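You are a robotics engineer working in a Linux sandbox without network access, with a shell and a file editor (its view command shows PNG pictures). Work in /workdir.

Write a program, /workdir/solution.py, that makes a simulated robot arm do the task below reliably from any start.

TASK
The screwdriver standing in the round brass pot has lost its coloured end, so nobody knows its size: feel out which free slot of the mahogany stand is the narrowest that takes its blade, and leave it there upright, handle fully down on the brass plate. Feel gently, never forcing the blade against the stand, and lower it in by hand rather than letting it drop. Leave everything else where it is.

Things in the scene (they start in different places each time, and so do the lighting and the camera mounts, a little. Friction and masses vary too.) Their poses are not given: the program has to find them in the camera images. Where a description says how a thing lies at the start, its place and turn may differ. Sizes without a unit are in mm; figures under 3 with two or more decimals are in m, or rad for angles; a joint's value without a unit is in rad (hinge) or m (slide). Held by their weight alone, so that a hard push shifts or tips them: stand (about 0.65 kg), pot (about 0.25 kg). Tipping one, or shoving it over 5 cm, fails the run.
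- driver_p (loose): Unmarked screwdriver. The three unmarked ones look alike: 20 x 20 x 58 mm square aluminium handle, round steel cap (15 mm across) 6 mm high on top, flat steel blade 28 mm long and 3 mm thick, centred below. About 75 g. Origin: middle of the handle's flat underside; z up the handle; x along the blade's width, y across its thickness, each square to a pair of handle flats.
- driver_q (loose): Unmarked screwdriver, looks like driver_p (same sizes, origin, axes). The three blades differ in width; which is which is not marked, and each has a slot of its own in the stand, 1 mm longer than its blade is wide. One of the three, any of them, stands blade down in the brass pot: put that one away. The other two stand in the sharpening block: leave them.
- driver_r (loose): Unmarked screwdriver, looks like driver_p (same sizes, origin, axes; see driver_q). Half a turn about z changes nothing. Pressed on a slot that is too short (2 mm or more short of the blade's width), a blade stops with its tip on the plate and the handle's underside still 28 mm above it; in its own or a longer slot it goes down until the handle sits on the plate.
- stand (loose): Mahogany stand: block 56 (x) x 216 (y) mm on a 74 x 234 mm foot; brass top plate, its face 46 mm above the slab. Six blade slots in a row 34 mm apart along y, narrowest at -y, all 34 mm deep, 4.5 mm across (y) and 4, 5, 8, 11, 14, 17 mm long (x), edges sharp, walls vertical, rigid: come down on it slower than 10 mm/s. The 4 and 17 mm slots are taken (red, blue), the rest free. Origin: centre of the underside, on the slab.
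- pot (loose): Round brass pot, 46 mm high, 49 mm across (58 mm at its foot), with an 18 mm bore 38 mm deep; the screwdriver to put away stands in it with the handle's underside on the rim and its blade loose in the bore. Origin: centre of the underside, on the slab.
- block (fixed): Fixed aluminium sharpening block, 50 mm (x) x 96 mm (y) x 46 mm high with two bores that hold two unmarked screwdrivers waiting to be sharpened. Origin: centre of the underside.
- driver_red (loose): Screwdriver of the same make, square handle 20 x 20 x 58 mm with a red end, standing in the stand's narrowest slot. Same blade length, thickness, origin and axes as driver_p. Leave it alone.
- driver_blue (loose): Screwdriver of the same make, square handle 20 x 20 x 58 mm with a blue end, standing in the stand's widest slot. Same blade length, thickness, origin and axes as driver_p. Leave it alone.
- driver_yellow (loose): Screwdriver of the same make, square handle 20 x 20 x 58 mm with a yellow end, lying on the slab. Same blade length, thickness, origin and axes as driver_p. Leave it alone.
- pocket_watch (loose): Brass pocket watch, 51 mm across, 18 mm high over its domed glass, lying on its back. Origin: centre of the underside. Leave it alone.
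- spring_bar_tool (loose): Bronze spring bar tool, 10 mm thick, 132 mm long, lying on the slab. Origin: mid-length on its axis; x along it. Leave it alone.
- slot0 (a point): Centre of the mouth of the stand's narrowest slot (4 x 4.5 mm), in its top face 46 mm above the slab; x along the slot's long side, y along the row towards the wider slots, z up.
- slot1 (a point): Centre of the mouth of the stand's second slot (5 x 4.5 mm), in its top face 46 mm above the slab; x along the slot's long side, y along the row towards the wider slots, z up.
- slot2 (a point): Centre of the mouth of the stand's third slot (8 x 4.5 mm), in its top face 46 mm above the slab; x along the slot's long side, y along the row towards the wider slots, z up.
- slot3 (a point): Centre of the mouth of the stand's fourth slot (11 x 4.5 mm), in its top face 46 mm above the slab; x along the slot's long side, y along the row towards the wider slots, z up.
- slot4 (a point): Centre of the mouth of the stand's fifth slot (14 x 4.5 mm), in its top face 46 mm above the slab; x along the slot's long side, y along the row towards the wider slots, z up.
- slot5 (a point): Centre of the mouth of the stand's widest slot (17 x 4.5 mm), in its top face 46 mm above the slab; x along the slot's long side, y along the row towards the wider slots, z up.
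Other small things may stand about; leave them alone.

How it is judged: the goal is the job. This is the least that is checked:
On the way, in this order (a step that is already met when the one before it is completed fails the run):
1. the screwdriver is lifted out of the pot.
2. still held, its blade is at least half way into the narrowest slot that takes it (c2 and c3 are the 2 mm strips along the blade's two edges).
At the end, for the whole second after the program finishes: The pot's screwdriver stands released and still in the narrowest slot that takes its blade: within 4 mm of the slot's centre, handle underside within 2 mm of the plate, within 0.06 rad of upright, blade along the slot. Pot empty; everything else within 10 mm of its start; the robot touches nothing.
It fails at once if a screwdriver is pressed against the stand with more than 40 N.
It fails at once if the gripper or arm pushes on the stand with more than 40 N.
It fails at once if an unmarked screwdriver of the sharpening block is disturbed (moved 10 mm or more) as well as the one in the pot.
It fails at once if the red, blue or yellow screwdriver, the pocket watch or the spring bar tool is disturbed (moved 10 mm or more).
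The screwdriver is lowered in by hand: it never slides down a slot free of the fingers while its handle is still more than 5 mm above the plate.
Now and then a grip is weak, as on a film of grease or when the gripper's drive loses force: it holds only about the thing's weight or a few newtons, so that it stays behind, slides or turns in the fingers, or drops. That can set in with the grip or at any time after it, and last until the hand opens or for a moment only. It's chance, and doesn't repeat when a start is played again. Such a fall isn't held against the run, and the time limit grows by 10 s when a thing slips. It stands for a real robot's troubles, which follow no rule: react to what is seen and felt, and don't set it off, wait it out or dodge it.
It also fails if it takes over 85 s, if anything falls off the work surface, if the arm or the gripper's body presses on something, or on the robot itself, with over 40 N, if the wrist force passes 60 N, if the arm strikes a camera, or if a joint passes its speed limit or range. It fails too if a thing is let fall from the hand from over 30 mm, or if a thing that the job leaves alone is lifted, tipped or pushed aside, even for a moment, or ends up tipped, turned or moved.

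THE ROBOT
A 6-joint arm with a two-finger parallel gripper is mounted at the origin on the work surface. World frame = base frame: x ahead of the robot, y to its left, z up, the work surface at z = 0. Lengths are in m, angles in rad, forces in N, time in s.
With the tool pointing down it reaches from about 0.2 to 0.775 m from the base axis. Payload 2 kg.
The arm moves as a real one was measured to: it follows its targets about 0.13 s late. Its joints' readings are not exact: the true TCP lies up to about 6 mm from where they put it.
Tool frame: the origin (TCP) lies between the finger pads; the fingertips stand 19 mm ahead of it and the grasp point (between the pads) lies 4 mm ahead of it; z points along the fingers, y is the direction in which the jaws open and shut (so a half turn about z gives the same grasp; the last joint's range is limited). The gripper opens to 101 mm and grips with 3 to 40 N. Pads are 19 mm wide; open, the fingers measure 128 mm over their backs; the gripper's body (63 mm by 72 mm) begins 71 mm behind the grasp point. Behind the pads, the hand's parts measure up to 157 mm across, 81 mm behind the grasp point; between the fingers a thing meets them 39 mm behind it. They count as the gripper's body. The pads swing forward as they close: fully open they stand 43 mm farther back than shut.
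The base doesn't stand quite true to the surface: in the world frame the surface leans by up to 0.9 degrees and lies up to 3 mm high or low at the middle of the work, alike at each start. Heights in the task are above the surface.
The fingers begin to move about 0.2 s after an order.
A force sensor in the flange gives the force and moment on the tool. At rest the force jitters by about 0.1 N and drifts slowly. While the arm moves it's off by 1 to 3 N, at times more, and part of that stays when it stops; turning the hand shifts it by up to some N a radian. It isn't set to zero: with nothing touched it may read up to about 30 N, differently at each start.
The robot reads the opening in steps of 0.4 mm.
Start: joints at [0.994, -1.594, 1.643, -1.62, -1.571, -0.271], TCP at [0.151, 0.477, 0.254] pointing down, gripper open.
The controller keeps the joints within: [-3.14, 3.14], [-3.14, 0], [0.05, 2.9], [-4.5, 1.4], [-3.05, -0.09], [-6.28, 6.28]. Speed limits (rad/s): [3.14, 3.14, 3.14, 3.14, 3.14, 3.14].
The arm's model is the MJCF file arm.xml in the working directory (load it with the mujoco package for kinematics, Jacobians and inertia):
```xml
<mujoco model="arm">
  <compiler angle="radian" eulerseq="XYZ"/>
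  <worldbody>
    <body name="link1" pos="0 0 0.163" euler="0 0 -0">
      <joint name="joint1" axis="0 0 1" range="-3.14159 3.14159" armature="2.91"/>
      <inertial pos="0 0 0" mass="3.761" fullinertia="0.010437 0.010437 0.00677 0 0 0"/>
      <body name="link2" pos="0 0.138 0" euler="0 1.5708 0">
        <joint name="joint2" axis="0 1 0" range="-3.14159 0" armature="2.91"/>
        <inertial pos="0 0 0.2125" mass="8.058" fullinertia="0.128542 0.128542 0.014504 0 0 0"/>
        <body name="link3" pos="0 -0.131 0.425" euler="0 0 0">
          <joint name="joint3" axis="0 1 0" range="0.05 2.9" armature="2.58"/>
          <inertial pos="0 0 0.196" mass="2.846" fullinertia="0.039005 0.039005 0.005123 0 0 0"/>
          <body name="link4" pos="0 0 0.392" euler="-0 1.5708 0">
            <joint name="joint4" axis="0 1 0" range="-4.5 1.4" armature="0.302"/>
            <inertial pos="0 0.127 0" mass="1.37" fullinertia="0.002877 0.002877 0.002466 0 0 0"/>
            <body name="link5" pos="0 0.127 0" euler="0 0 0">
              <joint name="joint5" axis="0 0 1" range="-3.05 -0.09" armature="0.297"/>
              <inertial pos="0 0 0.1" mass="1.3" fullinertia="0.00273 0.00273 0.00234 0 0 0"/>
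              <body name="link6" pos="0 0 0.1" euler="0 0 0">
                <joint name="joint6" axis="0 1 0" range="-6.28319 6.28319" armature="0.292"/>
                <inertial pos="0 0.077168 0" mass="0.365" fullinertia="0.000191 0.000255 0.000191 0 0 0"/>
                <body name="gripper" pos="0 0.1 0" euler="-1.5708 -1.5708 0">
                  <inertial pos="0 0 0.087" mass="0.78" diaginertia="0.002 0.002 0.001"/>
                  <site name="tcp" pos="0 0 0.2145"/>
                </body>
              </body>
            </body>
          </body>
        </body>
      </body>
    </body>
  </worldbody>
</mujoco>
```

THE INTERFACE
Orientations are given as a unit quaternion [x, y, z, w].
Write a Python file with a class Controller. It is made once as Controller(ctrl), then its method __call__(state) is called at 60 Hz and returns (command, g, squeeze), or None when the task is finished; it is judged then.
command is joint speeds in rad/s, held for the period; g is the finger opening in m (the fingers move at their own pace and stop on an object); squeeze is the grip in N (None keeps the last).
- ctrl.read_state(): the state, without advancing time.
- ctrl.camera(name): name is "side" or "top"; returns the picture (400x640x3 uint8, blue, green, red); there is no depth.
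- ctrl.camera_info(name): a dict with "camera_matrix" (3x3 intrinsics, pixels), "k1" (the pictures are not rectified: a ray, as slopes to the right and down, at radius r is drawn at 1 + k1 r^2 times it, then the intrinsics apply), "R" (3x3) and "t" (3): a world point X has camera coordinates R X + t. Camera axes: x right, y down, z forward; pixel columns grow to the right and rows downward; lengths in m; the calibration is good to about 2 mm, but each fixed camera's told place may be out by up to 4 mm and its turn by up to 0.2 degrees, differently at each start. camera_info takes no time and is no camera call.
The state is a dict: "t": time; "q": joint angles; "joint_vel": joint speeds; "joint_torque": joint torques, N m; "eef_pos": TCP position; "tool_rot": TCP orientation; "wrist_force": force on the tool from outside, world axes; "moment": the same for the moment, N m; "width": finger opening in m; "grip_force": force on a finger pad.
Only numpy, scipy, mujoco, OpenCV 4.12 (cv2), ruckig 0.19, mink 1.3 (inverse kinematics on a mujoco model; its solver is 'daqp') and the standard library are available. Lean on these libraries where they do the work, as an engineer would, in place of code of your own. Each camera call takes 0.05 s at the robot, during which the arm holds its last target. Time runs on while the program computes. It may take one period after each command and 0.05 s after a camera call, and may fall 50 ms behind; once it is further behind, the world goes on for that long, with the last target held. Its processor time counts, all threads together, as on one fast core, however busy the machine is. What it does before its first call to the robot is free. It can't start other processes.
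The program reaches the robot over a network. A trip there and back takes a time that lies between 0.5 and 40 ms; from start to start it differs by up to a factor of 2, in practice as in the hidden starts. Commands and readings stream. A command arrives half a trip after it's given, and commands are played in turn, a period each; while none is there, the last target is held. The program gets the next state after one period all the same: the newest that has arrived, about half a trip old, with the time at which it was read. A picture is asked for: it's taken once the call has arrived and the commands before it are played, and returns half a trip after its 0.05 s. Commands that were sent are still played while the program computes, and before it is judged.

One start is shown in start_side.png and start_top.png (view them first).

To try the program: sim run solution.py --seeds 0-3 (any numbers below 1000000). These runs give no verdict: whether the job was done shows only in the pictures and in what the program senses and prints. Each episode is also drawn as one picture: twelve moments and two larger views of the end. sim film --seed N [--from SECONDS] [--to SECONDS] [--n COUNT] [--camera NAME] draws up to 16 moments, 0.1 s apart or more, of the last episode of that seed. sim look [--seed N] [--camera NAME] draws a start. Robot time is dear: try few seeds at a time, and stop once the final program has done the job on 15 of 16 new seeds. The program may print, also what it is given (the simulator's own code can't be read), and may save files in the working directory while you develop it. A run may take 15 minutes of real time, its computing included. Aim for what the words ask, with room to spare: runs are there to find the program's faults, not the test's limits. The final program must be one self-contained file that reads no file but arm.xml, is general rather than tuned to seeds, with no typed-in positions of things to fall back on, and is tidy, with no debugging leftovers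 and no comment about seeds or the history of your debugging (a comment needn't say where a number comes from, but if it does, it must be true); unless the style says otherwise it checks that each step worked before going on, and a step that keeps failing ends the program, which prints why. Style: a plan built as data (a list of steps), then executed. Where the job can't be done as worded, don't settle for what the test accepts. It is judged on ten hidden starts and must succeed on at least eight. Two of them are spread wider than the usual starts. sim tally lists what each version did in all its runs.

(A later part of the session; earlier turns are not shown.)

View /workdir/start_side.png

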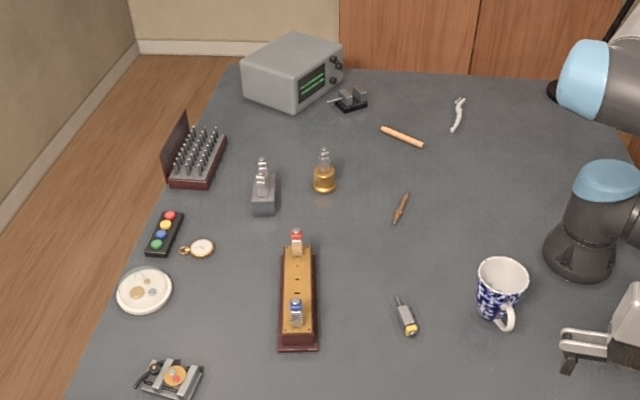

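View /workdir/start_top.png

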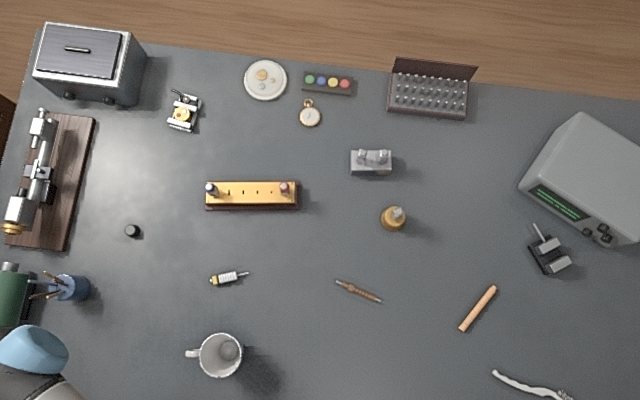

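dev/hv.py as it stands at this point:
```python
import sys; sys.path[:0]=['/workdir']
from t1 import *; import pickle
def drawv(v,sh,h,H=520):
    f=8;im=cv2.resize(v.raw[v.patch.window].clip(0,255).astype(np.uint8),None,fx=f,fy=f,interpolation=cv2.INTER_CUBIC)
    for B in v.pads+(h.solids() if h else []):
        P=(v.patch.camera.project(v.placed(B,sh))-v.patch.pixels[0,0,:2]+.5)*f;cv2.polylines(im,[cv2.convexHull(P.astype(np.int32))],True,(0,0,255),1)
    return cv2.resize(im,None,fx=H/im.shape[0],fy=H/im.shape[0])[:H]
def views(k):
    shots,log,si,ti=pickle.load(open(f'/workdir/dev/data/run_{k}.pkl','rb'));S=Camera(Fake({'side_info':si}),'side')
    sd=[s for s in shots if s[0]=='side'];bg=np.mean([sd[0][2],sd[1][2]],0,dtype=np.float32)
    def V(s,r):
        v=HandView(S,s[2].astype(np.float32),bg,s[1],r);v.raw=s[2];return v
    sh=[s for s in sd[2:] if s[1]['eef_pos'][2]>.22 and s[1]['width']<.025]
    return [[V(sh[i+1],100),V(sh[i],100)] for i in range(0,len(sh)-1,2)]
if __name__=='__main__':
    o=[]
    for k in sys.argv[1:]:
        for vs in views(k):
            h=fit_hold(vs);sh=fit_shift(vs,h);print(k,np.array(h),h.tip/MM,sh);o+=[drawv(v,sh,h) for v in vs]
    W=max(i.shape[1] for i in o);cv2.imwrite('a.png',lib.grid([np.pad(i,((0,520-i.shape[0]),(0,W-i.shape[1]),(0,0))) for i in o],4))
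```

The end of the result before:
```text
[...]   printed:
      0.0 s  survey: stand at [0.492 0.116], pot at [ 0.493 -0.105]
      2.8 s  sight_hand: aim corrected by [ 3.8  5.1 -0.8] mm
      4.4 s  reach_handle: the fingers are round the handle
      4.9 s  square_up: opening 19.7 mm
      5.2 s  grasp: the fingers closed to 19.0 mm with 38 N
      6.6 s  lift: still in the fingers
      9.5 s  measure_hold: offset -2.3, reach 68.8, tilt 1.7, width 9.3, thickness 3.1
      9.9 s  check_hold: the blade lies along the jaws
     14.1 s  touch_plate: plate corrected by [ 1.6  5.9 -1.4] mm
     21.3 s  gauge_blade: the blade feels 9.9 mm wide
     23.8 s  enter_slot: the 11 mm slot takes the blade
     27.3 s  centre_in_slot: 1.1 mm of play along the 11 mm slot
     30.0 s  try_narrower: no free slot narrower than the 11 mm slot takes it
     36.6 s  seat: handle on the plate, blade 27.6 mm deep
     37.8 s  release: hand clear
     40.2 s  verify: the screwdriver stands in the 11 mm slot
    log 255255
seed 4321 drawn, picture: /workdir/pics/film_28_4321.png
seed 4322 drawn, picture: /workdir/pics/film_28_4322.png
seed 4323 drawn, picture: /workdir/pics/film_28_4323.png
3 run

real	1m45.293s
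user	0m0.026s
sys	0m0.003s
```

```bash
cd /workdir/dev; cat > hv2.py <<'E'
from hv import *
def allviews(k):
    shots,log,si,ti=pickle.load(open(f'/workdir/dev/data/run_{k}.pkl','rb'));S=Camera(Fake({'side_info':si}),'side')
    sd=[s for s in shots if s[0]=='side'];bg=np.mean([sd[0][2],sd[1][2]],0,dtype=np.float32)
    def V(s,r):
        v=HandView(S,s[2].astype(np.float32),bg,s[1],r);v.raw=s[2];return v
    out=[];i=2
    while i<len(sd):
        st=sd[i][1]
        if st['width']>.03: 
            if st['eef_pos'][2]<.2: out.append(('pot',[V(sd[i],22)]))
        elif st['eef_pos'][2]>.22: out.append(('show',[V(sd[i+1],100),V(sd[i],100)]));i+=1
        else: out.append(('plate',[V(sd[i],74)]))
        i+=1
    return out
if __name__=='__main__':
    o=[]
    for k in sys.argv[1:]:
        for kind,vs in allviews(k)[:5]:
            if kind=='pot':h=None
            if kind=='show':h=fit_hold(vs)
            if kind=='plate':h=h._replace(offset=h.tip[0]/MM,tilt=0.)
            sh=fit_shift(vs,h);print(k,kind,h and np.array(h),sh);o+=[drawv(v,sh,h,400)[:,:380] for v in vs]
    cv2.imwrite('a.png',lib.grid([np.pad(i,((0,400-i.shape[0]),(0,380-i.shape[1]),(0,0))) for i in o],5))
E
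python hv2.py 558932 317450 515316
```

View /workdir/dev/a.png

```text
558932 pot None [3.85 3.37]
558932 show [-4.98 66.84  3.07  7.32  8.67] [0.69 4.39]
558932 plate [-1.41 66.84  0.    7.32  8.67] [1.73 3.84]
558932 show [ 0.83 64.85  0.97 10.91  8.04] [0.53 4.03]
558932 plate [ 1.93 64.85  0.   10.91  8.04] [1.93 4.13]
317450 pot None [3.51 5.46]
317450 show [-2.23 69.69  2.08  3.96  9.34] [-0.03  6.74]
317450 show [ 0.7  67.57  0.48 10.05  4.19] [0.2 6.7]
317450 plate [ 1.26 67.57  0.   10.05  4.19] [13.9 -2.2]
317450 show [ 0.65 67.28  0.5   9.59  4.35] [0.27 6.73]
515316 pot None [5.06 4.72]
515316 show [-5.29 68.44  1.32 10.2   3.15] [3.48 5.69]
515316 plate [-3.71 68.44  0.   10.2   3.15] [4.45 3.88]
```

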